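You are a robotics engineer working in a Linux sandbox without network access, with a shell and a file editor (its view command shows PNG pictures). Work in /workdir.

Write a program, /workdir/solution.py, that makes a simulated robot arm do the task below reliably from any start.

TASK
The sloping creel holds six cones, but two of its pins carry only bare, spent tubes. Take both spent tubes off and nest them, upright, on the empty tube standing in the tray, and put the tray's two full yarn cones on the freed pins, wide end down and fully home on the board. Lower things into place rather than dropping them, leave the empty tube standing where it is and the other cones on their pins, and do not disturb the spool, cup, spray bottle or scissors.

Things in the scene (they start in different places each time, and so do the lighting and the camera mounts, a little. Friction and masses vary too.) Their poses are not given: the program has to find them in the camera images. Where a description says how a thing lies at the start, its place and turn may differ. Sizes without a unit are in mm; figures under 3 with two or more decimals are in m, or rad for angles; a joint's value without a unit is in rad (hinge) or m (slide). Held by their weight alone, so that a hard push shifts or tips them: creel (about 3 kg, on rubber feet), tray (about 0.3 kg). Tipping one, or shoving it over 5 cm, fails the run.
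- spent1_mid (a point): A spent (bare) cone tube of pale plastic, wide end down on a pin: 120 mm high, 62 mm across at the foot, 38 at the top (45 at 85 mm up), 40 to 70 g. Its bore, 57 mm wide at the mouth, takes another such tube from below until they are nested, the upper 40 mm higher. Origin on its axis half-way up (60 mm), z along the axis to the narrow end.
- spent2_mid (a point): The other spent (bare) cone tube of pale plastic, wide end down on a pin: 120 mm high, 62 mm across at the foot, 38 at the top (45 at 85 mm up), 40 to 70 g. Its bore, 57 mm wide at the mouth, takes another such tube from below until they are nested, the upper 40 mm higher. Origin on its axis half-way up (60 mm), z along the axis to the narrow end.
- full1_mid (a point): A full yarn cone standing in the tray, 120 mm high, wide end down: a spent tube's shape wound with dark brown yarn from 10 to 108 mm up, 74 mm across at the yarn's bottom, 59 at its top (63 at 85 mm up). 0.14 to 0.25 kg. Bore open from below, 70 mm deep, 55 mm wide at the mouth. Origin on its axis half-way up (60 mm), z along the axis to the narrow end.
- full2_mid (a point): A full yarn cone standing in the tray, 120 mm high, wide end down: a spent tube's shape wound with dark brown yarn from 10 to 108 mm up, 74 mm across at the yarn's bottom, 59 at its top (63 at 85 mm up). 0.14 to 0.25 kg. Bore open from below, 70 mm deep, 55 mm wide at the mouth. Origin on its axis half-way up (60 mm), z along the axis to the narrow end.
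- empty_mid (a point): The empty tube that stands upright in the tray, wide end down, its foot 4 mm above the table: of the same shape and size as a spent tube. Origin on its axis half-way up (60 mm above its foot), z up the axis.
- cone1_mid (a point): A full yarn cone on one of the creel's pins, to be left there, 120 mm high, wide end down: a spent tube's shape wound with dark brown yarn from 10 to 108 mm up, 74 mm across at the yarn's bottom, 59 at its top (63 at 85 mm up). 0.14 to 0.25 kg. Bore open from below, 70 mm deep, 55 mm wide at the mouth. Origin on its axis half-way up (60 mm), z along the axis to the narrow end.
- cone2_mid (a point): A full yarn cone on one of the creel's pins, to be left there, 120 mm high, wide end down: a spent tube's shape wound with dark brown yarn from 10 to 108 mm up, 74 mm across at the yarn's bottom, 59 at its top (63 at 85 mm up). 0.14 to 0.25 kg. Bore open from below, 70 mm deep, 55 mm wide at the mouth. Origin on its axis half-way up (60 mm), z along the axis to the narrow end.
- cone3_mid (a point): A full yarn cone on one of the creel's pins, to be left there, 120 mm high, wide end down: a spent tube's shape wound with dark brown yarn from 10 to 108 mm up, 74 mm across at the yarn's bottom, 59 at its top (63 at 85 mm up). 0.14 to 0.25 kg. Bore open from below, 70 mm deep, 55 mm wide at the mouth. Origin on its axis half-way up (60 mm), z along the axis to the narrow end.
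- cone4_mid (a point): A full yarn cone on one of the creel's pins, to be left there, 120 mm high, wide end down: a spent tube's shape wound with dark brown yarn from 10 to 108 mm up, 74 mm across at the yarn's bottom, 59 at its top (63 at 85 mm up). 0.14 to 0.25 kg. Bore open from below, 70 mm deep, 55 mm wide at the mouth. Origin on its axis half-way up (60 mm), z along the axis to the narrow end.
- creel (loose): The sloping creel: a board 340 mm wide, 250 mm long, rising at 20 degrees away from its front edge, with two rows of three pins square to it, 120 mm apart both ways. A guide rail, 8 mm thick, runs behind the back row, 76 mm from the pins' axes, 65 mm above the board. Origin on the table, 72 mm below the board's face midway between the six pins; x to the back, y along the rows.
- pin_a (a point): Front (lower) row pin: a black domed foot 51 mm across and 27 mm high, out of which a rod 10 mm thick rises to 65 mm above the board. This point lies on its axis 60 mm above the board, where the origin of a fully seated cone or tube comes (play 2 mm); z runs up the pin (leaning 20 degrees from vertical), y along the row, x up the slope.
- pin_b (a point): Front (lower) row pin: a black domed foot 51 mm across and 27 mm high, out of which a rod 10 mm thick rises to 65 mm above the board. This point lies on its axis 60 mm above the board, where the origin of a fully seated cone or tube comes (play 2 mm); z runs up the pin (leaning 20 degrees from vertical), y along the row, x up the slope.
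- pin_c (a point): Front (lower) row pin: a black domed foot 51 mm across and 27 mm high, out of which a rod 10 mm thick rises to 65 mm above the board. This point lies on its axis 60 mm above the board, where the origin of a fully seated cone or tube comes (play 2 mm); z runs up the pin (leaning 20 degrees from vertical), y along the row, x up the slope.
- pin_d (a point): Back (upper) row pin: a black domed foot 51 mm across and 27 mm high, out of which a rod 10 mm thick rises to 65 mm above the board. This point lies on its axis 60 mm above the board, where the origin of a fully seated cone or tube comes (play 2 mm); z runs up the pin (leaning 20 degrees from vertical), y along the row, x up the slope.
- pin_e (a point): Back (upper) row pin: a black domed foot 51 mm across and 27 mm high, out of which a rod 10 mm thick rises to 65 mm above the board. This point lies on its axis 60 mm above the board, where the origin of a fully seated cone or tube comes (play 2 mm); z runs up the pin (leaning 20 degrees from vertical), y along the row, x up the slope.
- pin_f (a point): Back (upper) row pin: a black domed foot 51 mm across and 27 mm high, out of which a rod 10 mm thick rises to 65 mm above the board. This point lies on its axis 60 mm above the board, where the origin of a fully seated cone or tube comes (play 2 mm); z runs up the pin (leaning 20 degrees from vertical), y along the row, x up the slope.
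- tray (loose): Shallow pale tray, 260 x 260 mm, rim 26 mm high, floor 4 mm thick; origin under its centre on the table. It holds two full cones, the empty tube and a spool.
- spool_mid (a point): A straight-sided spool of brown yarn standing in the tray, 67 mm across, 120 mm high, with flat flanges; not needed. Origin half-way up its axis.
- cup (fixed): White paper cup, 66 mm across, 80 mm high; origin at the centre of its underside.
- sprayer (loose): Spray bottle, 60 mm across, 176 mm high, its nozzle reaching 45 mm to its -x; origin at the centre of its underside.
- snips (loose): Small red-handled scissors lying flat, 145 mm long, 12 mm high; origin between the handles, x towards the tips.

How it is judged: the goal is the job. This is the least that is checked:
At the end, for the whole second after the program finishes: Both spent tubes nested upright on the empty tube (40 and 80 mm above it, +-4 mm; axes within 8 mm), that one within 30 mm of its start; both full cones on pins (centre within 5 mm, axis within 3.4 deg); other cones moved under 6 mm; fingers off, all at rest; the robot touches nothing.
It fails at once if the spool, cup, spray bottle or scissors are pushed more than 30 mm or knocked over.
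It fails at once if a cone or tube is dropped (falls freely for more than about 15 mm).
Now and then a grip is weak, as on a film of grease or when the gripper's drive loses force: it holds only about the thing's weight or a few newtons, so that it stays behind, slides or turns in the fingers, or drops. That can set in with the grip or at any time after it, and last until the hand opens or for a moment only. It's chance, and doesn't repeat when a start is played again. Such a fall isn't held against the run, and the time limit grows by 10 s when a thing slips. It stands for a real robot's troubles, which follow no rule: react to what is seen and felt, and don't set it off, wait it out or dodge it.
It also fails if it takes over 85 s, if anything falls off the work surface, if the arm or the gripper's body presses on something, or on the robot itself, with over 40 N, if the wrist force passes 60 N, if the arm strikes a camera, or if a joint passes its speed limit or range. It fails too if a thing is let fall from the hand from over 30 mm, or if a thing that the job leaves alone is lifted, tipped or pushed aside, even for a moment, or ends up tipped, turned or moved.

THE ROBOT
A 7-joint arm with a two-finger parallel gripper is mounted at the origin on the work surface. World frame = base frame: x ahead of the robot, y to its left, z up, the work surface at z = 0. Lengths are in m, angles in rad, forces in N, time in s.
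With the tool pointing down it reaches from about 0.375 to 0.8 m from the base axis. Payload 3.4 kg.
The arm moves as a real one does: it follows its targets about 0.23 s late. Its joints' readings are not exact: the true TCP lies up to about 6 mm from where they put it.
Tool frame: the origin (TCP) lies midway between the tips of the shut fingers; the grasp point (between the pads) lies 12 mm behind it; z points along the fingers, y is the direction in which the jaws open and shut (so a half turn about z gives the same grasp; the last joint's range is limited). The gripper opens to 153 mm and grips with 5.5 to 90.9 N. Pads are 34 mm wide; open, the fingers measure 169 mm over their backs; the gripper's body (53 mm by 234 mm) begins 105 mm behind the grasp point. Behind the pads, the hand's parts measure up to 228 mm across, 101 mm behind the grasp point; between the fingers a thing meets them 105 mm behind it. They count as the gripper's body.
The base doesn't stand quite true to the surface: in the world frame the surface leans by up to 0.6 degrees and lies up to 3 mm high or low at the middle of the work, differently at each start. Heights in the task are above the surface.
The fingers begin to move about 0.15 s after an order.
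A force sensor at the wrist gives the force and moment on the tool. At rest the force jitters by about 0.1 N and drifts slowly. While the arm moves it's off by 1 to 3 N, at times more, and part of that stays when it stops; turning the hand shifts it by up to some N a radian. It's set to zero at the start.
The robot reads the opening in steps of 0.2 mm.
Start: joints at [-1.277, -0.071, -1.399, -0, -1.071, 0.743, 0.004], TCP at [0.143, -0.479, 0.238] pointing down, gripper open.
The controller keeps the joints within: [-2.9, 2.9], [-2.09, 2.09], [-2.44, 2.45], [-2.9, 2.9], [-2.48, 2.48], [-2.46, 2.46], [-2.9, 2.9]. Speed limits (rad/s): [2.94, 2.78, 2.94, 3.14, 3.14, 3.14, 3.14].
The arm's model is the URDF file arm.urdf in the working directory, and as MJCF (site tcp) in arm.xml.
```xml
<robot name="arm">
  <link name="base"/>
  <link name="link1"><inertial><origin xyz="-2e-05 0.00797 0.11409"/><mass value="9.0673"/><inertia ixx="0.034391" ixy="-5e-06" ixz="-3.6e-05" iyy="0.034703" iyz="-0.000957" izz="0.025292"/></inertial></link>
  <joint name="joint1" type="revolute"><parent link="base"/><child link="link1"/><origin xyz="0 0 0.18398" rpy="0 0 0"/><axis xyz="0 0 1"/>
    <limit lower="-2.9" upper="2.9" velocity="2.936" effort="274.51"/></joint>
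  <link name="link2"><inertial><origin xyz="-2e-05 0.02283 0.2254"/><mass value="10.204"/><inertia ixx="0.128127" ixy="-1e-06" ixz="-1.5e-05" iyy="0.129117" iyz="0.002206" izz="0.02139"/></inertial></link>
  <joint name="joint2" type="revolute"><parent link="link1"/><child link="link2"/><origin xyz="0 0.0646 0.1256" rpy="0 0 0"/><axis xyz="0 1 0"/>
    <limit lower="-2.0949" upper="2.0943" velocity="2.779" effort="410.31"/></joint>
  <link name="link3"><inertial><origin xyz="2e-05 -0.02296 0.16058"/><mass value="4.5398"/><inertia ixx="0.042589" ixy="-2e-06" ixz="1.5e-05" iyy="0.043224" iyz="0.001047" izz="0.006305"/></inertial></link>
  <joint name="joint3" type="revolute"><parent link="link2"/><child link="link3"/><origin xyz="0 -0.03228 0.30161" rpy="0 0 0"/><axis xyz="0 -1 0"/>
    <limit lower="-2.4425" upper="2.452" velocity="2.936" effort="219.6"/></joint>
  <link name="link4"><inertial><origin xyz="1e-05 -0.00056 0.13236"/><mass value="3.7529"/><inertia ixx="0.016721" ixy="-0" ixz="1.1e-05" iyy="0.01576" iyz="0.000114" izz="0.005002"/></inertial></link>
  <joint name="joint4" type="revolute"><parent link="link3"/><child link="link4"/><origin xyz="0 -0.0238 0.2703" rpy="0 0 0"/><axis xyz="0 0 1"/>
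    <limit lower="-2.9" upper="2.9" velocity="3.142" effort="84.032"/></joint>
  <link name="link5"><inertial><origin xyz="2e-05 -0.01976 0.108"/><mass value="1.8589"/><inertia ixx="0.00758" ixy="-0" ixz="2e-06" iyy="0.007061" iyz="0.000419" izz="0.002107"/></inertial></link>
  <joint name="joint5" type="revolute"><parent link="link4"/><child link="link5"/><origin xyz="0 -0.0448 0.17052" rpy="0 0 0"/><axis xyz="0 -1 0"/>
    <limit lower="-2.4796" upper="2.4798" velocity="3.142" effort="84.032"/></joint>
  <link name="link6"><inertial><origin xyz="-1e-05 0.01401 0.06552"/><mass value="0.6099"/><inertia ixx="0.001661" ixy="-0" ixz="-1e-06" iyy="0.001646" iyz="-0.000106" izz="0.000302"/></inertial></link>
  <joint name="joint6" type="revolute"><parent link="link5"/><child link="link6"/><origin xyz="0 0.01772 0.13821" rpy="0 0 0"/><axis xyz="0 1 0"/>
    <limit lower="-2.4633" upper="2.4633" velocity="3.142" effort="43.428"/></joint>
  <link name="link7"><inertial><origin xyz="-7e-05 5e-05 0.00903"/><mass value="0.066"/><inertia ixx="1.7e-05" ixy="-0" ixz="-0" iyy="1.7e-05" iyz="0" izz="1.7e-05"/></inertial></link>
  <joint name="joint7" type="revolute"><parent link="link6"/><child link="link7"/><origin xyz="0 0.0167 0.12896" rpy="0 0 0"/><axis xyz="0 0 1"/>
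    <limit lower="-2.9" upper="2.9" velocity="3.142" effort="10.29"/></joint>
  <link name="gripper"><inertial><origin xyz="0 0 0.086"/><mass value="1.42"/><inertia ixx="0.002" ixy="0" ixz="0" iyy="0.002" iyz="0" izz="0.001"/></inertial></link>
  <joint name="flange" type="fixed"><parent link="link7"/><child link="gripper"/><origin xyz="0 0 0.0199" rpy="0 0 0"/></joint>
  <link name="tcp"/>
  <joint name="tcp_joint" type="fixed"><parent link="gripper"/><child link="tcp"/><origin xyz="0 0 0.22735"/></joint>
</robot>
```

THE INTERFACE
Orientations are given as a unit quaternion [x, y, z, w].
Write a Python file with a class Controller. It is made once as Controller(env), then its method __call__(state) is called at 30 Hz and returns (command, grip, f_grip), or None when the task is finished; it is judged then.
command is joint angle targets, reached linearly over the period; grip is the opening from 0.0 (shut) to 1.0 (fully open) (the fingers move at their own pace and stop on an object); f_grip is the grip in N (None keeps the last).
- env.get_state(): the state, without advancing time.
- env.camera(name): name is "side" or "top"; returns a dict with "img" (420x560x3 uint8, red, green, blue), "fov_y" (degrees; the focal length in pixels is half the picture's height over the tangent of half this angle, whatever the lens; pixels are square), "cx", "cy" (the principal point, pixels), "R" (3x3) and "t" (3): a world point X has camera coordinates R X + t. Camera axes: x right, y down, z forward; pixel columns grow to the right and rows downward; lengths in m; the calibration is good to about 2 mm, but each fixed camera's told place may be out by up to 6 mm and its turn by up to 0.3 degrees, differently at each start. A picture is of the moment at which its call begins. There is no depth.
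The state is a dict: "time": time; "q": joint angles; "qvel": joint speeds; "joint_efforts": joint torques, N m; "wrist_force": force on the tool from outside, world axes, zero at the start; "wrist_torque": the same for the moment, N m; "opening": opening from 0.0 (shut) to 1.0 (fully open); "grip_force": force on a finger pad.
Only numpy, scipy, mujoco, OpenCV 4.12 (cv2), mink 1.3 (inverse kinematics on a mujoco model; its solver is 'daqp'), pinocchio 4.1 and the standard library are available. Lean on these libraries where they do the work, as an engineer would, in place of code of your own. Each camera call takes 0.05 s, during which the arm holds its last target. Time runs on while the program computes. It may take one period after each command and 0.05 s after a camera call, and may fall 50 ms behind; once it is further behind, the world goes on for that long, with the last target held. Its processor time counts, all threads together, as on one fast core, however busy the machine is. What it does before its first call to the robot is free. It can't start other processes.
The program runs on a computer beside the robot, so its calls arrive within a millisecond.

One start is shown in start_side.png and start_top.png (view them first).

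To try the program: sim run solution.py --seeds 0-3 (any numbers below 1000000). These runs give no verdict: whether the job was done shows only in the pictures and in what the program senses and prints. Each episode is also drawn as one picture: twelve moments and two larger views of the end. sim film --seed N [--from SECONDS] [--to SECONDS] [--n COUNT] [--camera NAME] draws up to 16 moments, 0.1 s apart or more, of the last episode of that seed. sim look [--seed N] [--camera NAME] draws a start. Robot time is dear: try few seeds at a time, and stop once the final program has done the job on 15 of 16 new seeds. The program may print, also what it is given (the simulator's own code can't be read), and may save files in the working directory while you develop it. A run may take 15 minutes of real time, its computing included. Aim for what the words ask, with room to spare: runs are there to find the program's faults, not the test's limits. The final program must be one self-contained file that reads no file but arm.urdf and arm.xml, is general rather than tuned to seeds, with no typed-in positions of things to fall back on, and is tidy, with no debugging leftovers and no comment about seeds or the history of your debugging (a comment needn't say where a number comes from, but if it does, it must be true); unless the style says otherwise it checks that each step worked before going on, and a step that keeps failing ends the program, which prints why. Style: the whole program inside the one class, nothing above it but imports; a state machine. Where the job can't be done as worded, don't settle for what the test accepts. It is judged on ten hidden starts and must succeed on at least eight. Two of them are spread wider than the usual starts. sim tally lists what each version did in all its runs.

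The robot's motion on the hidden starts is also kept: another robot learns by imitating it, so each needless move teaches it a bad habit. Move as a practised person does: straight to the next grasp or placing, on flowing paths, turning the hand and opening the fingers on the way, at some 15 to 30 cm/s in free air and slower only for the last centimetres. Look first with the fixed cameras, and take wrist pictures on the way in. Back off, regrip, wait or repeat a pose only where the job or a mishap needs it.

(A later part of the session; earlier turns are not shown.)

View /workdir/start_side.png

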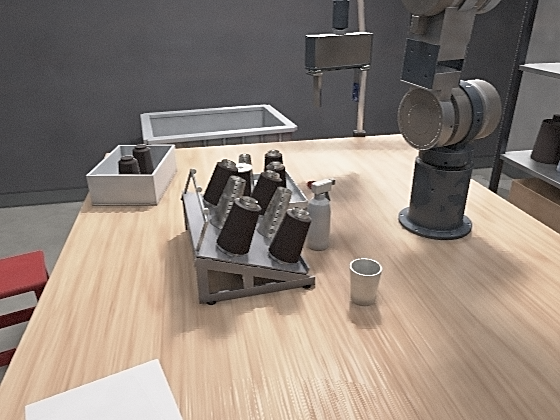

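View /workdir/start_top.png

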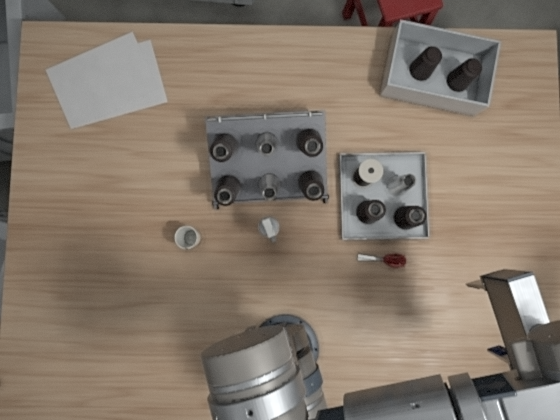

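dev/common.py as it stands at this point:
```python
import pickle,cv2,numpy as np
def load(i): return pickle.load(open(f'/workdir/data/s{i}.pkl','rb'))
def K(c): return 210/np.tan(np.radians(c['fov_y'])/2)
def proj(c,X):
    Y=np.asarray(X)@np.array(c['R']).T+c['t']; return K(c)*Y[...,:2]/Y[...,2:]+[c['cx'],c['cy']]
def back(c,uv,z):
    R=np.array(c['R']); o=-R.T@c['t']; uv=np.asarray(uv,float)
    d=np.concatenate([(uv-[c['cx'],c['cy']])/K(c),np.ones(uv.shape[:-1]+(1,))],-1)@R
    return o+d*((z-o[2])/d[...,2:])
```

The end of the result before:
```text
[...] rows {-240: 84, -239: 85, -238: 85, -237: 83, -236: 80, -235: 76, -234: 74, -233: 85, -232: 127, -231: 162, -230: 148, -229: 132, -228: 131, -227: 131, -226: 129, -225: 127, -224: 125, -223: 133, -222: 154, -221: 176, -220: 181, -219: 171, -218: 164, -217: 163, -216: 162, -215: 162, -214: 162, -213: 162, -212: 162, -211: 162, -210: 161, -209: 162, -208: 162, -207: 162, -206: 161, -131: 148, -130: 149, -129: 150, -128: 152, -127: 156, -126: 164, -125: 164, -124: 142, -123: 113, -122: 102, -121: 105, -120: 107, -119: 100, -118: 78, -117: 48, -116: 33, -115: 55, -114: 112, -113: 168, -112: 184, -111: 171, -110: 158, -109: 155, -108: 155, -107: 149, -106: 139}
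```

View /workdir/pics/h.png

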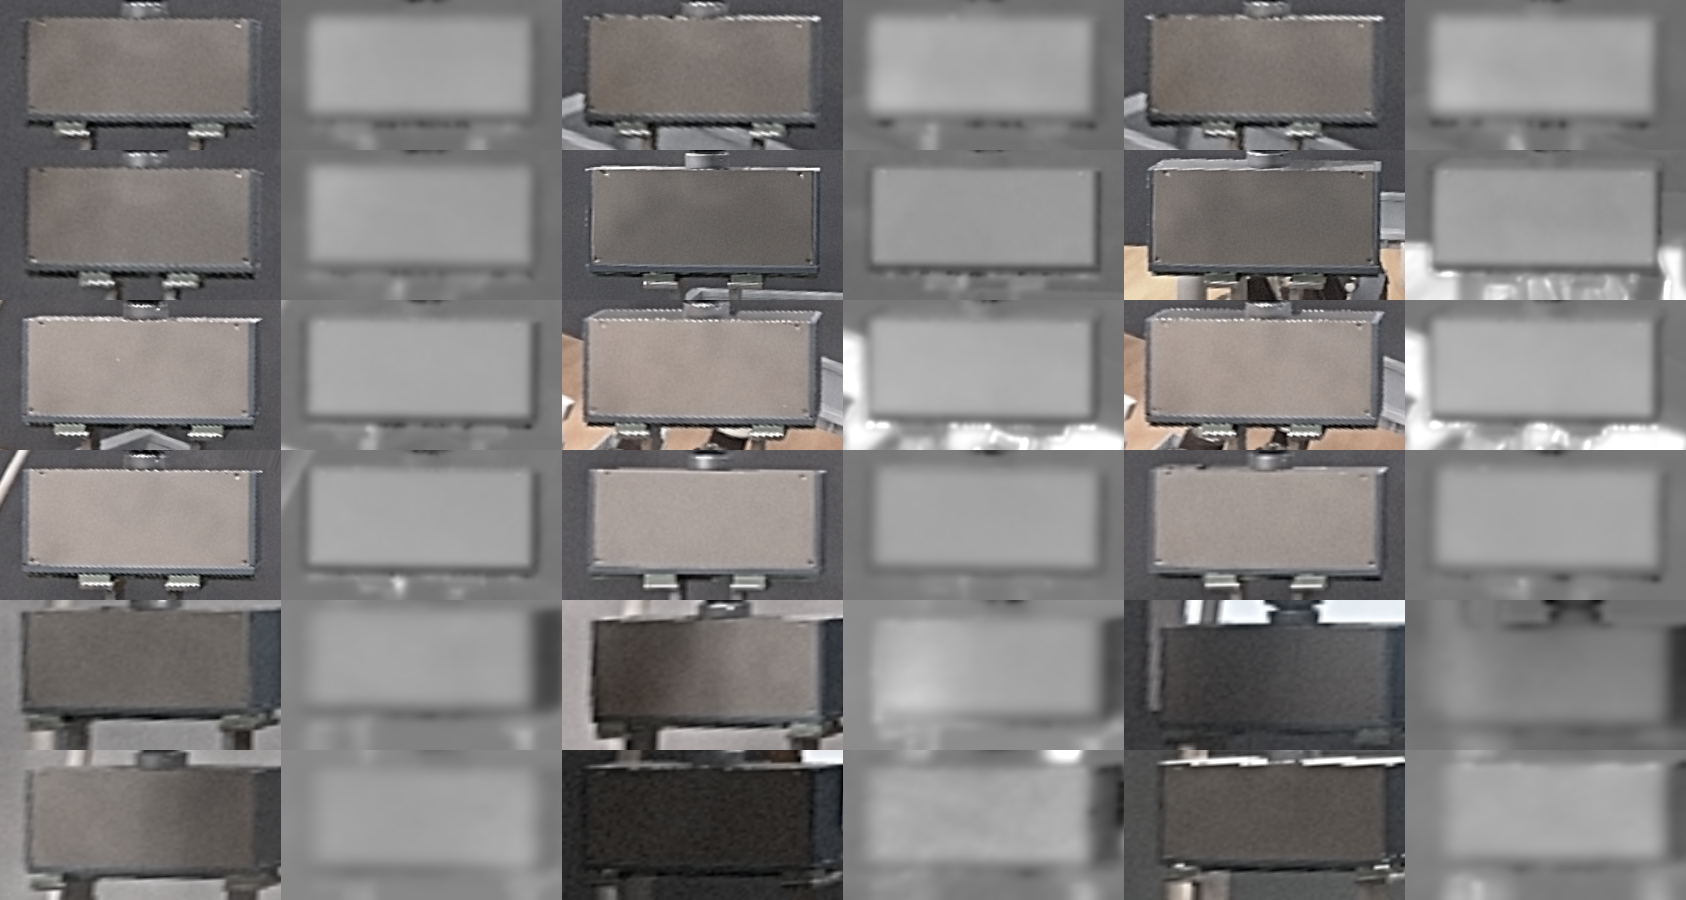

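```bash
cd /workdir; cat > solution.py <<'E'
from itertools import permutations, product
from pathlib import Path
from types import SimpleNamespace as Record

import cv2
import mink
import mujoco
import numpy as np
from scipy.optimize import least_squares
from scipy.spatial.transform import Rotation


class Controller:
    UP = np.array([0.0, 0.0, 1.0])
    PERIOD = 1 / 30

    # Things: (height above the foot, radius) at both ends of a turned shape.
    HEIGHT = 0.120
    SHAPES = {"tube": ((0.0, 0.031), (0.120, 0.019)),
              "cone": ((0.010, 0.037), (0.108, 0.0295)),
              "spool": ((0.0, 0.0335), (0.120, 0.0335))}
    NECK = ((0.108, 0.0202), (0.120, 0.019))
    NEST_RISE = 0.040
    TRAY_FLOOR = 0.004
    SLOPE = np.radians(20)
    BOARD_HEIGHT = 0.072
    BOARD_CENTRE = np.array([0.018, 0.0, 0.0])
    PINS = np.array([[a, b, 0.0] for a in (-0.06, 0.06) for b in (-0.12, 0.0, 0.12)])

    # Hand.
    STROKE = 0.153
    GRIP_HEIGHT = 0.075
    OPENING = {"tube": 0.082, "cone": 0.092}
    FORCE = {"tube": 12.0, "cone": 20.0}

    # Motion.
    SPEED = 0.28
    CREEP = 0.014
    ACCEL = 0.7
    TURN_RATE = 1.3
    CLEARANCE = 0.020

    CAMERA = {"top": slice(0, 6), "side": slice(6, 12)}
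    JOINTS, TABLE, CREEL, SPOTS = slice(12, 19), slice(19, 22), slice(22, 25), slice(25, 33)
    SPREAD = np.r_[([0.0035] * 3 + [0.0026] * 3) * 2, [0.0025] * 7, 0.002, 0.005, 0.005, [0.1] * 11]

    def __init__(self, env):
        cv2.setNumThreads(0)
        self.env = env
        self.model = mujoco.MjModel.from_xml_path("arm.xml")
        self.data = mujoco.MjData(self.model)
        self.arm = mink.Configuration(self.model)
        self.tool_task = mink.FrameTask("tcp", "site", 1.0, 0.3)
        self.posture_task = mink.PostureTask(self.model, [0, 0, 0, 0.01, 0.003, 0.003, 0])
        self.limits = [mink.ConfigurationLimit(self.model, min_distance_from_limits=0.03)]
        self.estimate = np.zeros(len(self.SPREAD))
        self.guess = self.estimate.copy()
        self.sightings = []
        self.shots = {}
        self.agenda = []
        self.joint_error = np.zeros(7)
        self.opening, self.force = self.STROKE, self.FORCE["tube"]
        self.forces = []
        self.pose = self.path = self.job = None
        self.now = self.entered = 0.0
        self.state = self._survey

    def __call__(self, sensed):
        self.dt = min(sensed["time"] - self.now, 0.1)
        self.now = sensed["time"]
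        self.width = sensed["opening"] * self.STROKE
        self.pad_force = sensed["grip_force"]
        self.forces = self.forces[-14:] + [np.array(sensed["wrist_force"])]
        self.q = np.array(sensed["q"])
        self.tcp, self.tool = self._kinematics(self.q + self.joint_error)
        if self.pose is None:
            self.arm.update(self.q)
            self.posture_task.set_target(self.q)
            self.pose = np.r_[self.tcp, 0, 0, np.arctan2(self.tool[1, 1], self.tool[0, 1])]
        self.state()
        if self.state is None:
            return None
        if self.agenda and self.now >= self.agenda[0][0]:
            self.agenda.pop(0)[1]()
        return self._joint_targets(), self.opening / self.STROKE, self.force

    # ------------------------------------------------------------------ states

    def _enter(self, state):
        self.state, self.entered = state, self.now

    def _give_up(self, why):
        print(f"Stopped at {self.now:.1f} s: {why}")
        self.state = None

    def _survey(self):
        problem = self._read_scene(self._look("top"))
        if problem:
            return self._give_up(problem)
        self._sight_things(self._look("side"))
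        self._calibrate()
        self._enter(self._choose)

    def _choose(self):
        self.job = self._next_job()
        if self.job is None:
            self._plan(self._still(self.pose[:3] + 0.1 * self._axis(self.pose), self.pose[3:]), None)
            return self._enter(self._withdraw)
        thing = self.job.thing
        self._plan_reach()
        if not self.placed:
            span = self.path.times[-1]
            for at, name in ((0.9, "top"), (0.5 * span + 0.3, "top"), (span - 0.9, "side")):
                self.agenda.append((self.now + at, lambda name=name: self._sight_hand(name)))
        self._enter(self._reach)

    def _reach(self):
        self._follow()
        if self.path.clock > 0.45 or not self.placed:
            self.opening = self.OPENING[self.job.thing.kind]
        if self.path.clock >= self.path.times[-1] + 0.03:
            self.opening, self.force = 0.0, self.FORCE[self.job.thing.kind]
            self.agenda += [(self.now + 0.2, lambda: self._sight_hand("side"))]
            self._enter(self._close)

    def _close(self):
        self._follow()
        if self.now - self.entered > 0.3 and self.pad_force > 0.7 * self.force:
            job = self.job
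            job.width = self.width
            foot, axis = self._where(job.thing)
            job.grip = (self.tcp - foot) @ axis
            job.slide = 0.0
            self._plan_carry()
            if not self.placed:
                self.agenda.append((self.now + self.path.entry_time - 0.35, lambda: self._sight_hand("side")))
            self._enter(self._carry)
        elif self.now - self.entered > 1.5:
            self._give_up("nothing between the fingers")

    def _carry(self):
        self._follow()
        job = self.job
        job.slide = (job.width - self.width) / self._taper(job.thing.kind)
        if job.slide > 0.06:
            return self._give_up("lost the thing")
        if self.path.clock > self.path.entry_time + 0.25:
            self.rest_force = np.median(self.forces, axis=0)
            self._enter(self._lower)

    def _lower(self):
        self._follow()
        job = self.job
        job.slide = (job.width - self.width) / self._taper(job.thing.kind)
        foot, axis = self._where(job.target)
        gap = (self.tcp - foot) @ axis - job.grip - job.slide
        push = (np.mean(self.forces[-2:], axis=0) - self.rest_force) @ axis
        if push > (2.5 if gap < 0.006 else 5.0):
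            job.gap = gap
            if gap > 0.008:
                return self._give_up("stuck")
            self.pose[:3] += ((self.tcp - self.pose[:3]) @ axis + 0.0005) * axis
            self.opening = self.OPENING[job.thing.kind]
            self._enter(self._release)
        elif self.path.clock > self.path.times[-1] + 0.4:
            self._give_up("no contact")

    def _release(self):
        if self.width > self.job.width + 0.002:
            self.job.thing.site, self.job.thing.offset = self.job.target.site, self.job.target.offset
            self.placed.append(self.job.thing)
            self._enter(self._choose)

    def _withdraw(self):
        self._follow()
        if self.path.clock > self.path.times[-1] + 0.3:
            self.state = None

    # ---------------------------------------------------------------- the job

    def _taper(self, kind):
        (h0, r0), (h1, r1) = self.SHAPES[kind]
        return 2 * (r0 - r1) / (h1 - h0)

    def _next_job(self):
        """Alternate between the creel and the tray so that the hand never crosses empty."""
        waiting = [t for t in self.things if t.wanted and not any(t is p for p in self.placed)]
        if not waiting:
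            return None
        free = [i for i in range(6) if not any(t.site == i for t in self.things)]
        cones = [t for t in waiting if t.kind == "cone"]
        if free and cones:
            stack = self._where(self.empty)[0]
            thing = min(cones, key=lambda t: np.linalg.norm((self._where(t)[0] - stack) * [0.7, 1, 1]))
            target = self._thing("cone", free[0])
        else:
            thing = min((t for t in waiting if t.kind == "tube"),
                        key=lambda t: np.linalg.norm(self._where(t)[0] - self.tcp))
            level = 1 + sum(t.kind == "tube" for t in self.placed)
            target = self._thing("tube", self.empty.site)
            target.offset = self.empty.offset + level * self.NEST_RISE * self.UP
        return Record(thing=thing, target=target)

    @staticmethod
    def _thing(kind, site, wanted=False):
        return Record(kind=kind, site=site, offset=np.zeros(3), wanted=wanted)

    def _where(self, thing):
        """Foot and axis of a thing, in the world frame."""
        layout = self.layout
        return layout.feet[thing.site] + layout.lean @ thing.offset, layout.axes[thing.site]

    # ---------------------------------------------------------------- planning

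    @staticmethod
    def _rotations(poses):
        """Tool frames of poses (x, y, z, tilt about x, tilt about y, heading of the jaws)."""
        poses = np.atleast_2d(poses)
        c, s, o = np.cos(poses[:, 5]), np.sin(poses[:, 5]), np.zeros(len(poses))
        down = np.stack([-s, c, o, c, s, o, o, o, o - 1], axis=1).reshape(-1, 3, 3)
        return Rotation.from_rotvec(np.c_[poses[:, 3:5], o]).as_matrix() @ down

    def _axis(self, pose):
        return -self._rotations(pose)[0, :, 2]

    def _pose_on(self, thing, height, heading):
        foot, axis = self._where(thing)
        tilt = np.cross(self.UP, axis)[:2] / np.sinc(np.arccos(min(axis[2], 1.0)) / np.pi)
        return np.r_[foot + height * axis, tilt, heading]

    @staticmethod
    def _still(position, turn):
        return lambda: np.r_[position, turn]

    def _obstacles(self, skip=None):
        """Everything in the way, as cylinders (foot, axis, height, radius)."""
        rows = [np.r_[foot, self.UP, 0.176, 0.042] for foot in self.bystanders]
        for thing in self.things:
            if thing is not skip:
                foot, axis = self._where(thing)
                for (_, radius), (top, _) in [self.SHAPES[thing.kind]]:
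                    slim = self.SHAPES[thing.kind][1][1] + 0.003
                    rows += [np.r_[foot, axis, 0.06, radius], np.r_[foot, axis, self.HEIGHT, slim]]
        up_slope, along, normal = self.layout.creel.T
        rail = self.layout.feet[3] + 0.076 * up_slope + 0.065 * normal - 0.05 * along
        rows.append(np.r_[rail, along, 0.34, 0.008])
        return np.array(rows)

    def _hand_points(self, width, grip=None):
        """Points, in the tool frame, on the fingers, under the body and round a held thing's foot."""
        points = [(x, side * (width / 2 + y), z) for x, side, (y, z) in product(
            (-0.017, 0.0, 0.017), (-1, 1), ((0, 0), (0.008, 0), (0.010, -0.04), (0.014, -0.08)))]
        points += product((-0.0265, 0.0, 0.0265), np.linspace(-0.117, 0.117, 9), [-0.113])
        if grip is not None:
            points += list(self._circle(np.zeros(3), self.UP, grip, 0.037, 10)) + [(0, 0, grip)]
        return np.array(points)

    def _clearance(self, poses, points, obstacles):
        poses = np.atleast_2d(poses)
        world = (points @ self._rotations(poses).transpose(0, 2, 1) + poses[:, None, :3]).reshape(-1, 3)
        feet, axes, heights, radii = obstacles[:, :3], obstacles[:, 3:6], obstacles[:, 6], obstacles[:, 7]
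        along = world @ axes.T - (feet * axes).sum(1)
        square = (world ** 2).sum(1)[:, None] - 2 * world @ feet.T + (feet ** 2).sum(1)
        out = np.sqrt(np.maximum(square - along ** 2, 0)) - radii
        over = abs(along - heights / 2) - heights / 2
        gap = np.hypot(np.maximum(out, 0), np.maximum(over, 0)) + np.minimum(np.maximum(out, over), 0)
        return gap.reshape(len(poses), -1).min(1)

    def _heading(self, thing, height, obstacles):
        """Direction of the jaws: up the slope unless the fingers or the body need another."""
        points = self._hand_points(self.OPENING[thing.kind])
        foot, _ = self._where(thing)
        least = np.arctan2(foot[1], foot[0]) - 1.1
        usual = self.estimate[self.CREEL][2]
        headings = [h for h in usual + np.radians(np.arange(-90, 91, 7.5)) if h > least]
        poses = np.array([[self._pose_on(thing, height + rise, 0) for rise in (0, 0.03, 0.06)]] * len(headings))
        poses[..., 5] = np.array(headings)[:, None]
        room = self._clearance(poses.reshape(-1, 6), points, obstacles).reshape(-1, 3).min(1)
        cost = -np.minimum(room, self.CLEARANCE) + 0.008 * abs(np.array(headings) - usual)
        return headings[np.argmin(cost)]

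    def _plan_reach(self):
        thing = self.job.thing
        heading = self._heading(thing, self.GRIP_HEIGHT, self._obstacles(thing))
        top = self.HEIGHT - self.GRIP_HEIGHT
        self._plan(lambda: self._pose_on(thing, self.GRIP_HEIGHT, heading),
                   Record(leave=top + 0.005 if self.placed else 0.0, enter=top + 0.012, seat=False,
                          points=self._hand_points(self.OPENING[thing.kind]), obstacles=self._obstacles()))

    def _plan_carry(self):
        job = self.job
        others = [t for t in self.things if t.site == job.target.site]
        obstacles = self._obstacles(job.thing)
        heading = self._heading(job.target, job.grip, obstacles[[np.linalg.norm(
            o[:2] - self._where(job.target)[0][:2]) > 0.01 for o in obstacles]])
        self._plan(lambda: self._pose_on(job.target, job.grip + job.slide, heading),
                   Record(leave=0.06, enter=0.095 if others else 0.07, seat=True,
                          points=self._hand_points(job.width, job.grip), obstacles=obstacles))

    def _arch(self, start, end, way):
        """The shortest arch from start to end that leaves and arrives along the tool's axis."""
        out, back = self._axis(start), self._axis(end)
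        u = np.linspace(0, 1, 41)[:, None]
        weights = np.array([1, 4, 6, 4, 1]) * u ** np.arange(5) * (1 - u) ** np.arange(4, -1, -1)
        arches = []
        for rise, fall in product((0.0,) * (way.leave == 0) + (0.04, 0.07, 0.10, 0.14, 0.18, 0.23),
                                  (0.04, 0.07, 0.10, 0.14, 0.18)):
            a, b = start[:3] + rise * out, end[:3] + fall * back
            middle = (a + b) / 2
            radius = np.linalg.norm(middle[:2])
            middle[:2] *= 1 + max(0.0, 0.42 - radius) / 0.375 / radius
            line = weights @ np.array([start[:3], a, middle, b, end[:3]])
            run = np.r_[0, np.cumsum(np.linalg.norm(np.diff(line, axis=0), axis=1))]
            turned = np.clip(run / run[-1] / 0.92, 0, 1)[:, None]
            turned = turned ** 2 * (3 - 2 * turned)
            arches.append((run[-1], np.c_[line, start[3:] + turned * (end[3:] - start[3:])]))
        ends = self._clearance(np.array([start, end]), way.points, way.obstacles) - 0.002
        u = u[::2, 0]
        needed = np.minimum(self.CLEARANCE, np.minimum(ends[0] + 0.06 * u, ends[1] + 0.06 * (1 - u)))
        best = (-np.inf, None)
        for _, arch in sorted(arches, key=lambda entry: entry[0]):
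            spare = (self._clearance(arch[::2], way.points, way.obstacles) - needed).min()
            if spare >= 0:
                return arch
            best = max(best, (spare, arch), key=lambda entry: entry[0])
        return best[1]

    def _plan(self, goal, way):
        """Time a path to goal(), which may still move a little as the estimates improve."""
        start, end = self.pose.copy(), goal()
        corners = np.array([start, end])
        if way:
            leave = start + np.r_[way.leave * self._axis(start), 0, 0, 0]
            inward = np.r_[-self._axis(end), 0, 0, 0]
            arch = self._arch(leave, end - way.enter * inward, way)
            corners = np.vstack([start, arch, end + 0.014 * way.seat * inward])
        run = np.r_[0, np.cumsum(np.linalg.norm(np.diff(corners[:, :3], axis=0), axis=1) + 1e-9)]
        at, step = np.linspace(0, run[-1], int(run[-1] / 0.001) + 3, retstep=True)
        poses = np.stack([np.interp(at, run, column) for column in corners.T], axis=1)
        rate = cv2.blur(np.gradient(poses, step, axis=0), (1, 21))
        bend = np.linalg.norm(np.gradient(rate[:, :3], step, axis=0), axis=1)
        speed = np.minimum(np.sqrt(1.5 * self.ACCEL / (bend + 1e-6)),
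                           self.TURN_RATE / (np.linalg.norm(rate[:, 3:], axis=1) + 1e-6))
        speed = np.minimum(speed, self.SPEED)
        left = run[-1] - at
        if way and way.seat:
            left -= 0.014
            speed = np.minimum(speed, np.where(left < way.enter - 0.005, 0.10, np.inf))
            speed = np.minimum(speed, np.maximum(self.CREEP, 5.0 * (left - 0.001)))
        speed[[0, -1]] = 0.0
        energy = speed ** 2 / (2 * self.ACCEL)
        energy = np.minimum(np.minimum.accumulate(energy - at) + at,
                            np.minimum.accumulate((energy + 0.7 * at)[::-1])[::-1] - 0.7 * at)
        speed = np.sqrt(2 * self.ACCEL * np.maximum(energy, 0))
        times = np.r_[0, np.cumsum(2 * step / (speed[1:] + speed[:-1]))]
        entry_time = times[np.argmax(left <= way.enter)] if way else 0.0
        self.path = Record(poses=poses, times=times, entry_time=entry_time, clock=0.0,
                           goal=goal, planned=end, shift=np.zeros(6))

    def _follow(self):
        path = self.path
        path.clock += self.dt if path.clock else self.PERIOD
        path.shift += 0.25 * (path.goal() - path.planned - path.shift)
        self.pose = np.array([np.interp(path.clock, path.times, c) for c in path.poses.T]) + path.shift

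    def _kinematics(self, q):
        self.data.qpos[:] = q
        mujoco.mj_kinematics(self.model, self.data)
        site = self.data.site("tcp")
        return site.xpos.copy(), site.xmat.reshape(3, 3).copy()

    def _joint_targets(self):
        self.tool_task.set_target(mink.SE3.from_rotation_and_translation(
            mink.SO3.from_matrix(self._rotations(self.pose)[0]), self.pose[:3]))
        for _ in range(2):
            step = mink.solve_ik(self.arm, [self.tool_task, self.posture_task], 1.0, "daqp",
                                 damping=1e-6, limits=self.limits)
            self.arm.integrate_inplace(step, 1.0)
        if self.state in (self._reach, self._carry):
            self.joint_error += 0.25 * (self.estimate[self.JOINTS] - self.joint_error)
        return self.arm.q - self.joint_error

    # ------------------------------------------------------------- calibration

    def _camera(self, name, estimate):
        """Projection matrix and position of a camera, corrected by an estimate."""
        shot, error = self.shots[name], estimate[self.CAMERA[name]]
        focal = shot["img"].shape[0] / 2 / np.tan(np.radians(shot["fov_y"]) / 2)
        lens = np.array([[focal, 0, shot["cx"]], [0, focal, shot["cy"]], [0, 0, 1]])
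        turn = np.array(shot["R"])
        return Record(matrix=lens @ cv2.Rodrigues(error[3:])[0] @ turn,
                      eye=error[:3] - turn.T @ shot["t"], across=turn[:2])

    def _creel_frame(self, heading):
        return cv2.Rodrigues(heading * self.UP)[0] @ cv2.Rodrigues(np.array([0, -self.SLOPE, 0]))[0]

    def _layout(self, estimate):
        """Feet and axes of the ten sites: six pins, then the four things in the tray."""
        rise, *tilt = estimate[self.TABLE]
        x, y, heading = estimate[self.CREEL]
        lean, creel = cv2.Rodrigues(np.r_[tilt, 0])[0], self._creel_frame(heading)
        feet = np.vstack([self.PINS @ creel.T + [x, y, self.BOARD_HEIGHT],
                          np.c_[estimate[self.SPOTS].reshape(4, 2), [self.TRAY_FLOOR] * 4]])
        middle = np.r_[self.guess[self.CREEL][0], 0, 0]
        return Record(feet=(feet - middle) @ lean.T + middle + rise * self.UP, lean=lean, creel=lean @ creel,
                      axes=np.array([creel[:, 2]] * 6 + [self.UP] * 4) @ lean.T)

    def _calibrate(self):
        """Fit the cameras', joints' and table's errors and the things' places to all sightings."""
        def misfit(scaled):
            estimate = self.guess + scaled * self.SPREAD
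            layout = self._layout(estimate)
            cameras = {name: self._camera(name, estimate) for name in self.shots}
            errors = np.concatenate([
                (self._project(cameras[s.camera], s.point(estimate, layout)) - s.pixel) / s.blur
                for s in self.sightings])
            return np.r_[scaled, errors / (1 + errors ** 2 / 6) ** 0.25]

        start = (self.estimate - self.guess) / self.SPREAD
        self.estimate = self.guess + self.SPREAD * least_squares(misfit, start, max_nfev=4, ftol=1e-2).x
        self.layout = self._layout(self.estimate)

    def _note_sites(self, view, sites, height, shift, blur):
        def point(_, layout):
            return (layout.feet[sites] + height * layout.axes[sites]).mean(0)
        pixel = self._project(view, point(None, self.layout) + shift)
        self.sightings.append(Record(camera=view.name, point=point, pixel=pixel, blur=blur))

    def _sight_things(self, view):
        """Match the yarn cones on the creel, and those in the tray, in the side picture."""
        order = sorted(self.things, key=lambda t: -np.linalg.norm(self._where(t)[0] - view.eye))
        for on_creel in (True, False):
            group = [t for t in order if t.kind == "cone" and (t.site < 6) == on_creel]
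            edges = [self._side_edges(view, t, order) for t in group]
            edge = tuple(np.vstack(part) for part in zip(*edges))
            if len(edge[0]) < 40:
                continue
            shift, score = self._match(lambda s: self._edge(view, view.light, edge, s, 0.2),
                                       view.across, 0.02, 0.002)
            if score > 0.25:
                self._note_sites(view, [t.site for t in group], 0.08, shift, 0.4)

    def _side_edges(self, view, thing, far_to_near):
        """Dark-to-light edges of a yarn cone that nearer things do not hide."""
        foot, axis = self._where(thing)
        cover = np.zeros(view.lum.shape, np.uint8)
        nearer = far_to_near[[t is thing for t in far_to_near].index(True) + 1:]
        for other in nearer:
            for shape in (self.SHAPES[other.kind], self.NECK):
                self._paint(view, cover, self._solid(*self._where(other), shape, 0.002))
        neck, inward = self._outline(view, self._solid(foot, axis, self.NECK), 20)
        keep = (inward[:, 1] > 0.3) & (self._sample(view, cover, neck) == 0)
        self._paint(view, cover, self._solid(foot, axis, self.NECK, 0.002))
        yarn, outward = self._outline(view, self._solid(foot, axis, self.SHAPES["cone"]), 70)
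        shown = self._sample(view, cover, yarn) == 0
        return np.vstack([neck[keep], yarn[shown]]), np.vstack([-inward[keep], outward[shown]])

    def _sight_hand(self, name):
        """Match the hand's body in a picture taken now; the fit follows in the next period."""
        q = np.array(self.env.get_state()["q"])
        view = self._look(name)
        error = self.estimate[self.JOINTS].copy()
        tcp, tool = self._kinematics(q + error)
        if name == "side":
            facing = tool[:, 0] @ (view.eye - tcp) / np.linalg.norm(view.eye - tcp)
            plate = np.array(list(product([0.0265 * np.sign(facing)], (-0.1105, 0.1105), (-0.124, -0.220))))
            edge = self._outline(view, plate @ tool.T + tcp, 120)
            framed = (edge[0] - tcp) @ tool[:, 2] > -0.215
            frame = edge[0][framed], edge[1][framed]
            usable = abs(facing) > 0.7 and self._project(view, edge[0]).min() > 8

            def score(shifts):
                return -(self._edge(view, view.light, frame, shifts, 0.1)
                         + self._edge(view, view.tint, edge, shifts, 0.03)) / 2
        else:
            body = np.array(list(product((-0.0265, 0.0265), (-0.1175, 0.1175), (-0.117, -0.221))))
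            points, normals = self._outline(view, body @ tool.T + tcp, 200)
            shown = ((points - tcp) @ tool[:, 1] > 0.03) & ~self._behind_wrist(view, points)
            edge = points[shown], normals[shown]
            usable = np.linalg.eigvalsh(edge[1].T @ edge[1])[0] > 10

            def score(shifts):
                return (self._edge(view, view.light, edge, shifts, 0.08, signed=False)
                        + self._edge(view, view.tint, edge, shifts, 0.05)) / 2
        if not usable:
            return
        shift, quality = self._match(score, view.across, 0.018, 0.002)
        if quality < 0.3:
            return
        centre, lever = edge[0].mean(0), np.zeros((3, 7))
        mujoco.mj_comPos(self.model, self.data)
        mujoco.mj_jac(self.model, self.data, lever, None, centre, self.model.body("gripper").id)
        self.sightings.append(Record(
            camera=name, pixel=self._project(view, centre + shift), blur=0.5,
            point=lambda estimate, _: centre + lever @ (estimate[self.JOINTS] - error)))
        self.agenda.insert(0, (self.now, self._calibrate))

    def _behind_wrist(self, view, points):
        rays = (points - view.eye) / np.linalg.norm(points - view.eye, axis=1)[:, None]
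        hidden = np.zeros(len(points), bool)
        for link, radius in (("link5", 0.10), ("link6", 0.07), ("link7", 0.04)):
            hidden |= np.linalg.norm(np.cross(rays, self.data.body(link).xpos - view.eye), axis=1) < radius
        return hidden

    # -------------------------------------------------------------- perception

    def _look(self, name):
        """A picture as log brightness, log red-to-blue ratio and the gradients of both."""
        self.shots[name] = self.env.camera(name)
        log = cv2.log(self.shots[name]["img"].astype(np.float32) + 8)
        view = self._camera(name, self.estimate)
        view.name = name
        view.lum = cv2.GaussianBlur(cv2.transform(log, np.full((1, 3), 1 / 3)), (0, 0), 0.6)
        view.warm = cv2.GaussianBlur(log[..., 0] - log[..., 2], (0, 0), 1.0)
        view.light, view.tint = (cv2.merge([cv2.Sobel(image, -1, *order, scale=1 / 8) for order in ((1, 0), (0, 1))])
                                 for image in (view.lum, view.warm))
        return view

    @staticmethod
    def _project(view, points):
        rays = ((points - view.eye).reshape(-1, 3) @ view.matrix.T).reshape(points.shape)
        return rays[..., :2] / rays[..., 2:]

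    @staticmethod
    def _unproject(view, pixel, height):
        ray = np.linalg.solve(view.matrix, np.r_[pixel, 1.0])
        return view.eye + ray * (height - view.eye[2]) / ray[2]

    def _sample(self, view, image, points):
        pixels = self._project(view, points).astype(np.float32).reshape(-1, points.shape[-2], 2)
        values = cv2.remap(image, pixels, None, cv2.INTER_LINEAR, borderMode=cv2.BORDER_REPLICATE)
        return values.reshape(points.shape[:-1] + image.shape[2:])

    def _paint(self, view, mask, points):
        cv2.fillConvexPoly(mask, cv2.convexHull(np.rint(self._project(view, points)).astype(np.int32)), 255)

    @staticmethod
    def _circle(foot, axis, height, radius, count=32):
        _, *across = np.linalg.svd(axis[None])[2]
        angle = np.arange(count)[:, None] * 2 * np.pi / count
        return foot + height * axis + radius * (np.cos(angle) * across[0] + np.sin(angle) * across[1])

    def _solid(self, foot, axis, shape, margin=0.0):
        return np.vstack([self._circle(foot, axis, height, radius + margin) for height, radius in shape])

    def _outline(self, view, points, count):
        """Evenly spaced points on a convex solid's silhouette, and their outward picture normals."""
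        pixels = self._project(view, points).astype(np.float32)
        hull = cv2.convexHull(pixels, returnPoints=False).ravel()
        hull = np.r_[hull, hull[0]]
        sides = np.diff(pixels[hull], axis=0)
        lengths = np.linalg.norm(sides, axis=1)
        run = np.r_[0, np.cumsum(lengths)]
        at = (np.arange(count) + 0.5) * run[-1] / count
        side = np.searchsorted(run, at) - 1
        return (np.stack([np.interp(at, run, column) for column in points[hull].T], axis=1),
                sides[side, ::-1] * [1, -1] / lengths[side, None])

    def _edge(self, view, gradient, edge, shifts, scale, signed=True):
        """How well an outline, moved by each of the shifts, lies on an edge that rises outward."""
        slope = np.einsum("spk,pk->sp", self._sample(view, gradient, edge[0] + shifts[:, None]), edge[1])
        return np.tanh((slope if signed else abs(slope)) / scale).mean(1)

    @staticmethod
    def _search(score, centre, reach, step, levels=3):
        """Coarse-to-fine grid search for the highest score."""
        centre, reach, step = (np.array(v, float) for v in (centre, reach, step))
        for _ in range(levels):
            ticks = [np.arange(-round(r / s), round(r / s) + 1) * s for r, s in zip(reach, step)]
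            grid = centre + np.stack(np.meshgrid(*ticks), axis=-1).reshape(-1, len(ticks))
            scores = score(grid)
            centre, reach, step = grid[np.argmax(scores)], step, step / 3
        return centre, scores.max()

    def _match(self, score, plane, reach, step):
        best, quality = self._search(lambda grid: score(grid @ plane), (0, 0), (reach,) * 2, (step,) * 2)
        return best @ plane, quality

    @staticmethod
    def _rectangle(half_x, half_y, count=8):
        along, one = (np.arange(count) + 0.5) / count * 2 - 1, np.ones(count)
        return np.c_[np.r_[one, -one, along, along] * half_x,
                     np.r_[along, along, one, -one] * half_y, np.zeros(4 * count)]

    @staticmethod
    def _laid(points, places):
        """Points as they lie for each place (x, y, heading) on the table."""
        c, s = np.cos(places[:, 2:]), np.sin(places[:, 2:])
        x, y, z = points.T
        return np.stack([places[:, :1] + c * x - s * y, places[:, 1:2] + s * x + c * y, 0 * c + z], axis=-1)

    def _find_slab(self, view, grey, rim, swing, avoid=None):
        """Place of a grey rectangle on the wood; rim(margin) gives its edge, moved outward."""
        def contrast(margin, image):
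            def score(places):
                inner, outer = (self._sample(view, image, self._laid(rim(m), places)) for m in (-margin, margin))
                near = 0 if avoid is None else np.linalg.norm(places[:, :2] - avoid[:2], axis=1) < 0.22
                return (inner - outer).mean(1) - near
            return score

        rough, _ = self._search(contrast(0.018, cv2.GaussianBlur(grey, (0, 0), 2)),
                                (0.55, 0, 0), (0.26, 0.52, swing), (0.02, 0.02, 0.13), 1)
        return self._search(contrast(0.006, grey), rough, (0.021, 0.021, 0.14), (0.007, 0.007, 0.035))

    def _find_upright(self, view, kind, foot, axis, reach, step, taken=()):
        """Foot of the best match for a standing thing within reach of a place, seen from above."""
        def ring(height, radius):
            return self._outline(view, self._circle(foot, axis, height, radius), 20)

        body = self._outline(view, self._solid(foot, axis, self.SHAPES[kind]), 36)
        terms = {"cone": [(0.7, view.light, body, 0.25), (-0.3, view.light, ring(0.12, 0.020), 0.25)],
                 "spool": [(-0.5, view.light, ring(0.12, 0.0335), 0.1), (0.5, view.light, ring(0.12, 0.008), 0.25)],
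                 "tube": [(0.5, view.light, ring(0.116, 0.0138), 0.2), (-0.3, view.light, ring(0.12, 0.0195), 0.1),
                          (-0.2, view.tint, body, 0.02)]}[kind]

        def score(shifts):
            total = sum(weight * self._edge(view, image, edge, shifts, scale) for weight, image, edge, scale in terms)
            return total - sum(np.linalg.norm(foot + shifts - other, axis=1) < 0.06 for other in taken)

        shift, quality = self._match(score, np.eye(3)[:2], reach, step)
        return foot + shift, quality

    def _read_scene(self, view):
        """Find everything in the top picture; return what is wrong, if anything."""
        wood = np.median(self._sample(view, view.warm, self._rectangle(0.25, 0.45, 40) + [0.5, 0, 0]))
        grey = np.clip((wood - view.warm - 0.08) / 0.2, 0, 1).astype(np.float32)

        def board(margin):
            edge = self._rectangle(0.125 + margin, 0.17 + margin) + self.BOARD_CENTRE
            return edge @ self._creel_frame(0.0).T + self.BOARD_HEIGHT * self.UP

        def rim(margin):
            return self._rectangle(0.13 + margin, 0.13 + margin) + 0.02 * self.UP

        creel, creel_score = self._find_slab(view, grey, board, 0.65)
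        tray, tray_score = self._find_slab(view, grey, rim, np.pi / 4, creel)
        if min(creel_score, tray_score) < 0.4:
            return "the creel or the tray is not to be seen"
        self.guess[self.CREEL] = creel
        layout = self._layout(self.guess)
        found = [self._find_upright(view, "cone", foot, axis, 0.012, 0.003)
                 for foot, axis in zip(layout.feet[:6], layout.axes)]
        bare = np.argsort([score for _, score in found])[:2]
        self.things = [self._thing("tube" if i in bare else "cone", i, i in bare) for i in range(6)]
        for kind in ("spool", "cone", "cone", "tube"):
            foot, _ = self._find_upright(view, kind, np.r_[tray[:2], self.TRAY_FLOOR], self.UP, 0.116, 0.004,
                                         [foot for foot, _ in found[6:]])
            found.append(self._find_upright(view, kind, foot, self.UP, 0.004, 0.002))
            self.things.append(self._thing(kind, len(self.things), kind == "cone"))
        self.empty, self.placed = self.things[-1], []
        self.guess[self.SPOTS] = np.concatenate([foot[:2] for foot, _ in found[6:]])
        self.estimate = self.guess.copy()
        self.layout = self._layout(self.estimate)
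        for thing, (foot, score) in zip(self.things, found):
            if thing.site not in bare:
                if score < (0.15 if thing is self.empty else 0.3):
                    return f"a {thing.kind} is not to be seen"
                self._note_sites(view, [thing.site], 0.08, foot - self._where(thing)[0], 0.2)

        known = np.zeros(grey.shape, np.uint8)
        self._paint(view, known, self._laid(board(0.012), creel[None])[0])
        self._paint(view, known, self._laid(rim(0.012), tray[None])[0])
        for thing in self.things:
            self._paint(view, known, self._solid(*self._where(thing), self.SHAPES[thing.kind], 0.008))
        rest = cv2.morphologyEx(((grey > 0.5) & (known == 0)).astype(np.uint8), cv2.MORPH_OPEN, np.ones((7, 7)))
        _, _, stats, centres = cv2.connectedComponentsWithStats(rest)
        self.bystanders = [self._unproject(view, centre, 0.10) * [1, 1, 0]
                           for area, centre in zip(stats[:, cv2.CC_STAT_AREA], centres) if 100 < area < 1500]
        return None
E
cat > dev/off.py <<'E'
import sys,os,time; sys.path.insert(0,'/workdir'); os.chdir('/workdir')
from common import *; from solution import Controller
import glob
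np.set_printoptions(precision=1,suppress=True,linewidth=220)
class Env:
    def camera(s,n): return s.c[n]
    def get_state(s): return s.s
class C(Controller):
    def _match(s,*a):
        r=super()._match(*a)
        if abs(a[1][1,2])>1e-6: print('   match',r[0]*1e3,round(float(r[1]),2),end='')
        return r
def res(c): return ' '.join(s.camera[0]+str(c._project(c._camera(s.camera,c.estimate),s.point(c.estimate,c.layout))-s.pixel) for s in c.sightings[8:])
if __name__=='__main__':
  for i in range(16):
    d=load(i); e=Env(); e.c={n:d[n][0] for n in('top','side')}; e.s=d['state']; c=C(e); t=time.process_time(); c(e.s); t1=time.process_time(); c(e.s); t2=time.process_time()
    print('\n',i,round(t1-t,2),round(t2-t1,2),res(c),((c.estimate-c.guess)/c.SPREAD)[:22],[(b[:2]*1e3).round() for b in c.bystanders],c.path.times[-1].round(2))
  for f in sorted(glob.glob('data/probe*')):
    log,pics=pickle.load(open(f,'rb')); e=Env()
    for k,(s,t,sd) in enumerate(pics):
        e.s=s;e.c={'top':t,'side':sd}
        if k==0: c=C(e); c(s)
        for n in('top','side'): print(' |',n,end=''); c._sight_hand(n); c._calibrate()
        print()
    print(res(c),((c.estimate-c.guess)/c.SPREAD)[:22])
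E
cd dev; python3 off.py
```

```text
   match [-6.   0.6  1.5] 0.74   match [-3.4  1.5 -1.8] 0.88
 0 0.96 0.03 s[-0.3  0.2] s[ 0.4 -0.2] [-0.7 -0.  -0.2  0.4 -0.   0.8  0.7  0.  -0.  -0.4 -0.2 -0.2 -0.   0.  -0.  -0.  -0.  -0.  -0.   0.1  0.9 -0.1] [array([1008., -239.]), array([337., -18.]), array([296., 258.]), array([96., 11.]), array([ 49., -70.])] 3.07
   match [ 6.4 -1.7  0.7] 0.62   match [ 6.4 -1.9  1.1] 0.9
 1 0.92 0.03 s[-0.2 -0.1] s[0.2 0.1] [ 0.4 -0.2  0.8 -0.6 -0.3 -0.4 -0.4  0.2 -0.2  0.  -0.   0.3  0.   0.   0.  -0.  -0.   0.  -0.  -0.3  0.4 -0. ] [array([1007., -225.]), array([323.,  52.]), array([ 288., -290.]), array([93., 20.]), array([ 40., -66.])] 2.01
   match [-1.6  2.4 -4.4] 0.72   match [ 4.   2.4 -6.6] 0.7
 2 0.92 0.03 s[-0.3 -0. ] s[ 0.4 -0.1] [-0.1  0.5 -0.4 -0.2  0.2  1.   0.1 -0.5  0.6 -0.7 -0.7 -0.3  0.   0.   0.  -0.  -0.  -0.   0.  -0.1  0.7  0.4] [array([1012., -233.]), array([ 458., -790.]), array([334., -37.]), array([326., 290.]), array([ 45., -74.])] 3.26
   match [-3.5  0.8 -0.2] 0.69   match [-2.1  1.  -1.4] 0.82
 3 1.05 0.02 s[-0.2  0.1] s[ 0.1 -0.1] [-0.3  0.1  0.6 -0.  -0.  -0.4  0.3 -0.1  0.1  0.   0.5  0.2  0.   0.   0.   0.  -0.  -0.  -0.  -0.4 -0.2  0.1] [array([1003., -246.]), array([347., -11.]), array([ 280., -206.]), array([94.,  6.]), array([ 44., -79.])] 2.73
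   match [ 7.5  2.3 -9. ] 0.62   match [12.3 -1.  -4.6] 0.7
 4 0.97 0.02 s[-0.4 -0.3] s[1.1 0.3] [ 0.3  0.5  0.7 -0.6  0.5  1.  -0.3 -0.5  0.8 -0.2 -1.1 -0.3  0.  -0.   0.   0.   0.   0.   0.  -0.9 -1.1  0.3] [array([1005., -243.]), array([344., -10.]), array([ 194., -391.]), array([96.,  7.]), array([ 35., -72.])] 3.53
   match [ 2.9  0.7 -2.8] 0.71   match [ 0.8 -0.3  0.2] 0.81
 5 1.01 0.03 s[ 0.1 -0.2] s[-0.1  0.2] [-0.  -0.2  1.  -0.1 -0.5  0.4  0.   0.2  0.2 -0.4 -0.3 -0.3 -0.  -0.  -0.  -0.  -0.   0.  -0.  -0.7  1.3  0.1] [array([396., -12.]), array([96., 11.]), array([ 39., -73.]), array([  24., -582.])] 2.16
   match [ 0.7  1.5 -3.9] 0.63   match [-0.6  0.7 -1.4] 0.96
 6 0.95 0.03 s[-0.  -0.1] s[0.  0.1] [-0.   0.3 -0.  -0.   0.3  0.1  0.  -0.3  0.4 -0.   0.   0.   0.   0.   0.  -0.   0.  -0.  -0.  -0.2 -0.7  0.2] [array([342.,  -7.]), array([98., -1.]), array([ 27., -82.]), array([  18., -589.]), array([-79., -61.]), array([-111., -538.]), array([-124., -400.])] 3.05
   match [-0.1 -0.3  0.6] 0.69   match [ 2.2 -1.1  1.3] 0.87
 7 0.97 0.02 s[ 0.  -0.1] s[0.  0.1] [ 0.1 -0.3  0.7 -0.2 -0.3  0.1 -0.1  0.3 -0.  -0.1 -0.1 -0.2  0.   0.   0.   0.  -0.  -0.   0.  -0.4  0.5  0.2] [array([ 999., -242.]), array([363., -22.]), array([ 305., -251.])] 2.47
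   match [-5.2 -0.   2.7] 0.49
 8 0.87 0.06 s[-0.  0.] [-0.4 -0.   0.1  0.3 -0.1  0.1  0.4  0.  -0.3  0.2  0.3 -0.   0.  -0.   0.   0.   0.  -0.   0.   0.1  0.2  0.1] [array([1013., -237.]), array([335., -45.]), array([ 275., -285.]), array([94., 10.]), array([ 39., -76.])] 2.92
   match [-0.6  4.5 -9.5] 0.78   match [-3.2  4.8 -9. ] 0.77
 9 0.92 0.02 s[ 0.2 -0.4] s[-0.2 -0.7] [-0.3  0.5  0.3  0.2  0.4  0.6  0.3 -0.5  0.9 -1.  -0.1 -0.4  0.   0.   0.   0.   0.  -0.   0.  -0.7  0.3  0.2] [array([365., -50.]), array([292., 289.]), array([103.,  14.]), array([ 49., -71.]), array([  31., -585.])] 2.41
   match [-2.7  1.9 -2.7] 0.56   match [ 2.3  2.1 -5.5] 0.56
 10 0.75 0.03 s[-0.5  0.1] s[ 0.6 -0.2] [-0.3  0.5  0.3 -0.1  0.4  0.8  0.3 -0.5  0.1 -0.5 -0.4 -0.3  0.  -0.  -0.  -0.   0.  -0.  -0.  -0.2  0.8  0.4] [array([ 995., -245.]), array([307.,  -4.]), array([265., 289.]), array([93., 29.]), array([ 33., -76.]), array([ 21., -23.])] 3.98
   match [13.4 -1.5 -3.5] 0.61   match [13.  -1.  -4.3] 0.59
 11 0.73 0.02 s[1.3 0.1] s[ 0.7 -0.2] [ 0.8 -0.3  0.8 -0.8  0.1 -0.2 -0.8  0.3  0.2 -0.7 -0.5 -0.1  0.  -0.   0.   0.  -0.  -0.  -0.  -0.6  0.3 -0. ] [array([1003., -239.]), array([319., -28.]), array([ 257., -223.]), array([93.,  5.]), array([  22., -586.])] 3.5
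   match [ 1.6 -1.   1.5] 0.87   match [ 0.9 -1.   1.8] 0.81
 12 0.72 0.02 s[0.2 0. ] s[-0.1  0. ] [ 0.1 -0.   0.6 -0.  -0.1  0.4 -0.1  0.  -0.4  0.3 -0.4 -0.2 -0.   0.  -0.  -0.  -0.   0.  -0.  -0.1  0.4 -0.1] [array([1001., -236.]), array([363., -15.]), array([ 276., -277.]), array([93., 22.]), array([  26., -583.])] 2.58
   match [-4.7  0.   2.1] 0.78   match [-4.6 -0.6  3.3] 0.92
 13 0.7 0.03 s[-0.2 -0.2] s[0.1 0.2] [-0.4 -0.3 -0.1  0.2 -0.2 -0.3  0.4  0.3 -0.3  0.   0.5  0.2 -0.   0.   0.  -0.  -0.   0.  -0.   0.2  0.4  0.1] [array([403.,   4.]), array([ 324., -231.]), array([95., 20.]), array([ 40., -73.])] 1.92
   match [ 2.   0.8 -2.6] 0.66   match [ 6.1  0.7 -4.2] 0.58
 14 0.84 0.02 s[-0.2  0.1] s[ 0.2 -0.1] [ 0.5  0.1 -0.1 -0.5  0.1 -0.6 -0.5 -0.1  0.5 -0.2  0.   0.4 -0.   0.   0.  -0.  -0.   0.   0.  -0.2 -0.6 -0.2] [array([306.,  57.]), array([267., 279.]), array([85., 17.]), array([ 36., -69.]), array([  22., -584.])] 2.65
   match [-1.4  2.2 -4. ] 0.67   match [-0.9  3.1 -6.2] 0.96
 15 0.8 0.03 s[-0.1  0.1] s[ 0.1 -0.2] [-0.2  0.2  0.4  0.1  0.3  0.2  0.2 -0.2  0.5 -0.7  0.1 -0.2  0.  -0.   0.  -0.  -0.   0.   0.  -0.5  0.5  0.2] [array([1009., -230.]), array([331., 304.]), array([335.,  58.]), array([  28., -584.])] 3.46
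   match [ 6.4 -1.7  0.7] 0.62   match [ 6.4 -1.9  1.1] 0.9 | top   match [-4.7  5.9 -0.5] 0.76 | side   match [ 3.4 -2.1  3.1] 0.78
 | top   match [2.5 4.6 0.3] 0.65 | side   match [ 2.8 -0.8  0.4] 0.77
 | top   match [-1.3  1.1 -0.1] 0.61 | side   match [-1.2  0.8 -1.2] 0.76
 | top   match [-3.3  1.6 -0.3] 0.56 | side   match [-0.8  0.3 -0.2] 0.79
 | top   match [-2.   0.9 -0.2] 0.58 | side   match [-0.2  0.  -0. ] 0.8
 | top   match [ 0.2 -1.1  0. ] 0.62 | side
 | top | side   match [ 1.6 -0.7  0.8] 0.72
 | top | side   match [ 0.2 -0.2  0.4] 0.69
s[-0.6 -0.2] s[-0.  -0.1] t[-0.8 -0.8] s[0.3 0.2] t[0.7 1. ] s[1.  0.3] t[0.1 0.2] s[-0.2 -0.2] t[ 0.5 -0.9] s[-0.2 -0.1] t[ 0.5 -0.7] s[-0.1 -0.1] t[-0.4  0.1] s[0.1 0. ] s[0.1 0.1] [ 1.  -1.7  0.5 -1.3 -0.8 -0.1  0.2 -0.1 -0.3  0.1  0.6 -1.2  0.7  0.2 -0.4 -0.1 -0.1  0.2 -0.2 -1.3 -0.   0.1]
   match [-6.   0.6  1.5] 0.74   match [-3.4  1.5 -1.8] 0.87 | top   match [-0.4  0.7 -0. ] 0.67 | side   match [ 3.8 -1.5  1.5] 0.78
 | top   match [0.7 2.  0.1] 0.66 | side   match [ 2.3  0.1 -1.3] 0.75
 | top   match [-1.1  0.2 -0.1] 0.59 | side   match [-0.8  0.4 -0.4] 0.78
 | top   match [ 0.9 -0.5  0.1] 0.52 | side   match [-0.9  0.2  0. ] 0.69
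 | top   match [-0.2 -0.4 -0. ] 0.52 | side   match [-0.2 -0.   0.2] 0.69
 | top   match [-0.  -0.4 -0. ] 0.57 | side
 | top   match [1.3 0.4 0.1] 0.64 | side   match [ 1.9 -0.5  0.2] 0.75
 | top   match [0.  0.9 0. ] 0.61 | side   match [ 0.5  0.1 -0.4] 0.76
s[-0.2  0.1] s[ 0.1 -0.2] t[-0.2 -0.7] s[-0.   0.3] t[ 0.2 -0.1] s[ 0.4 -0.2] t[ 0.1 -0.1] s[-0.1 -0.1] t[-0.1  0.4] s[-0.3  0. ] t[-0.1 -0.1] s[-0.1  0.1] t[-0.2 -0.1] t[0.1 0.5] s[0.5 0.1] t[ 0.4 -0. ] s[ 0.1 -0.1] [-0.7 -0.4 -0.5  0.4  0.2  1.2  1.   0.1  0.1 -0.2 -0.7 -1.3  0.8  0.2 -0.   0.6  0.1 -0.1 -0.1 -0.   0.8 -0.1]
```

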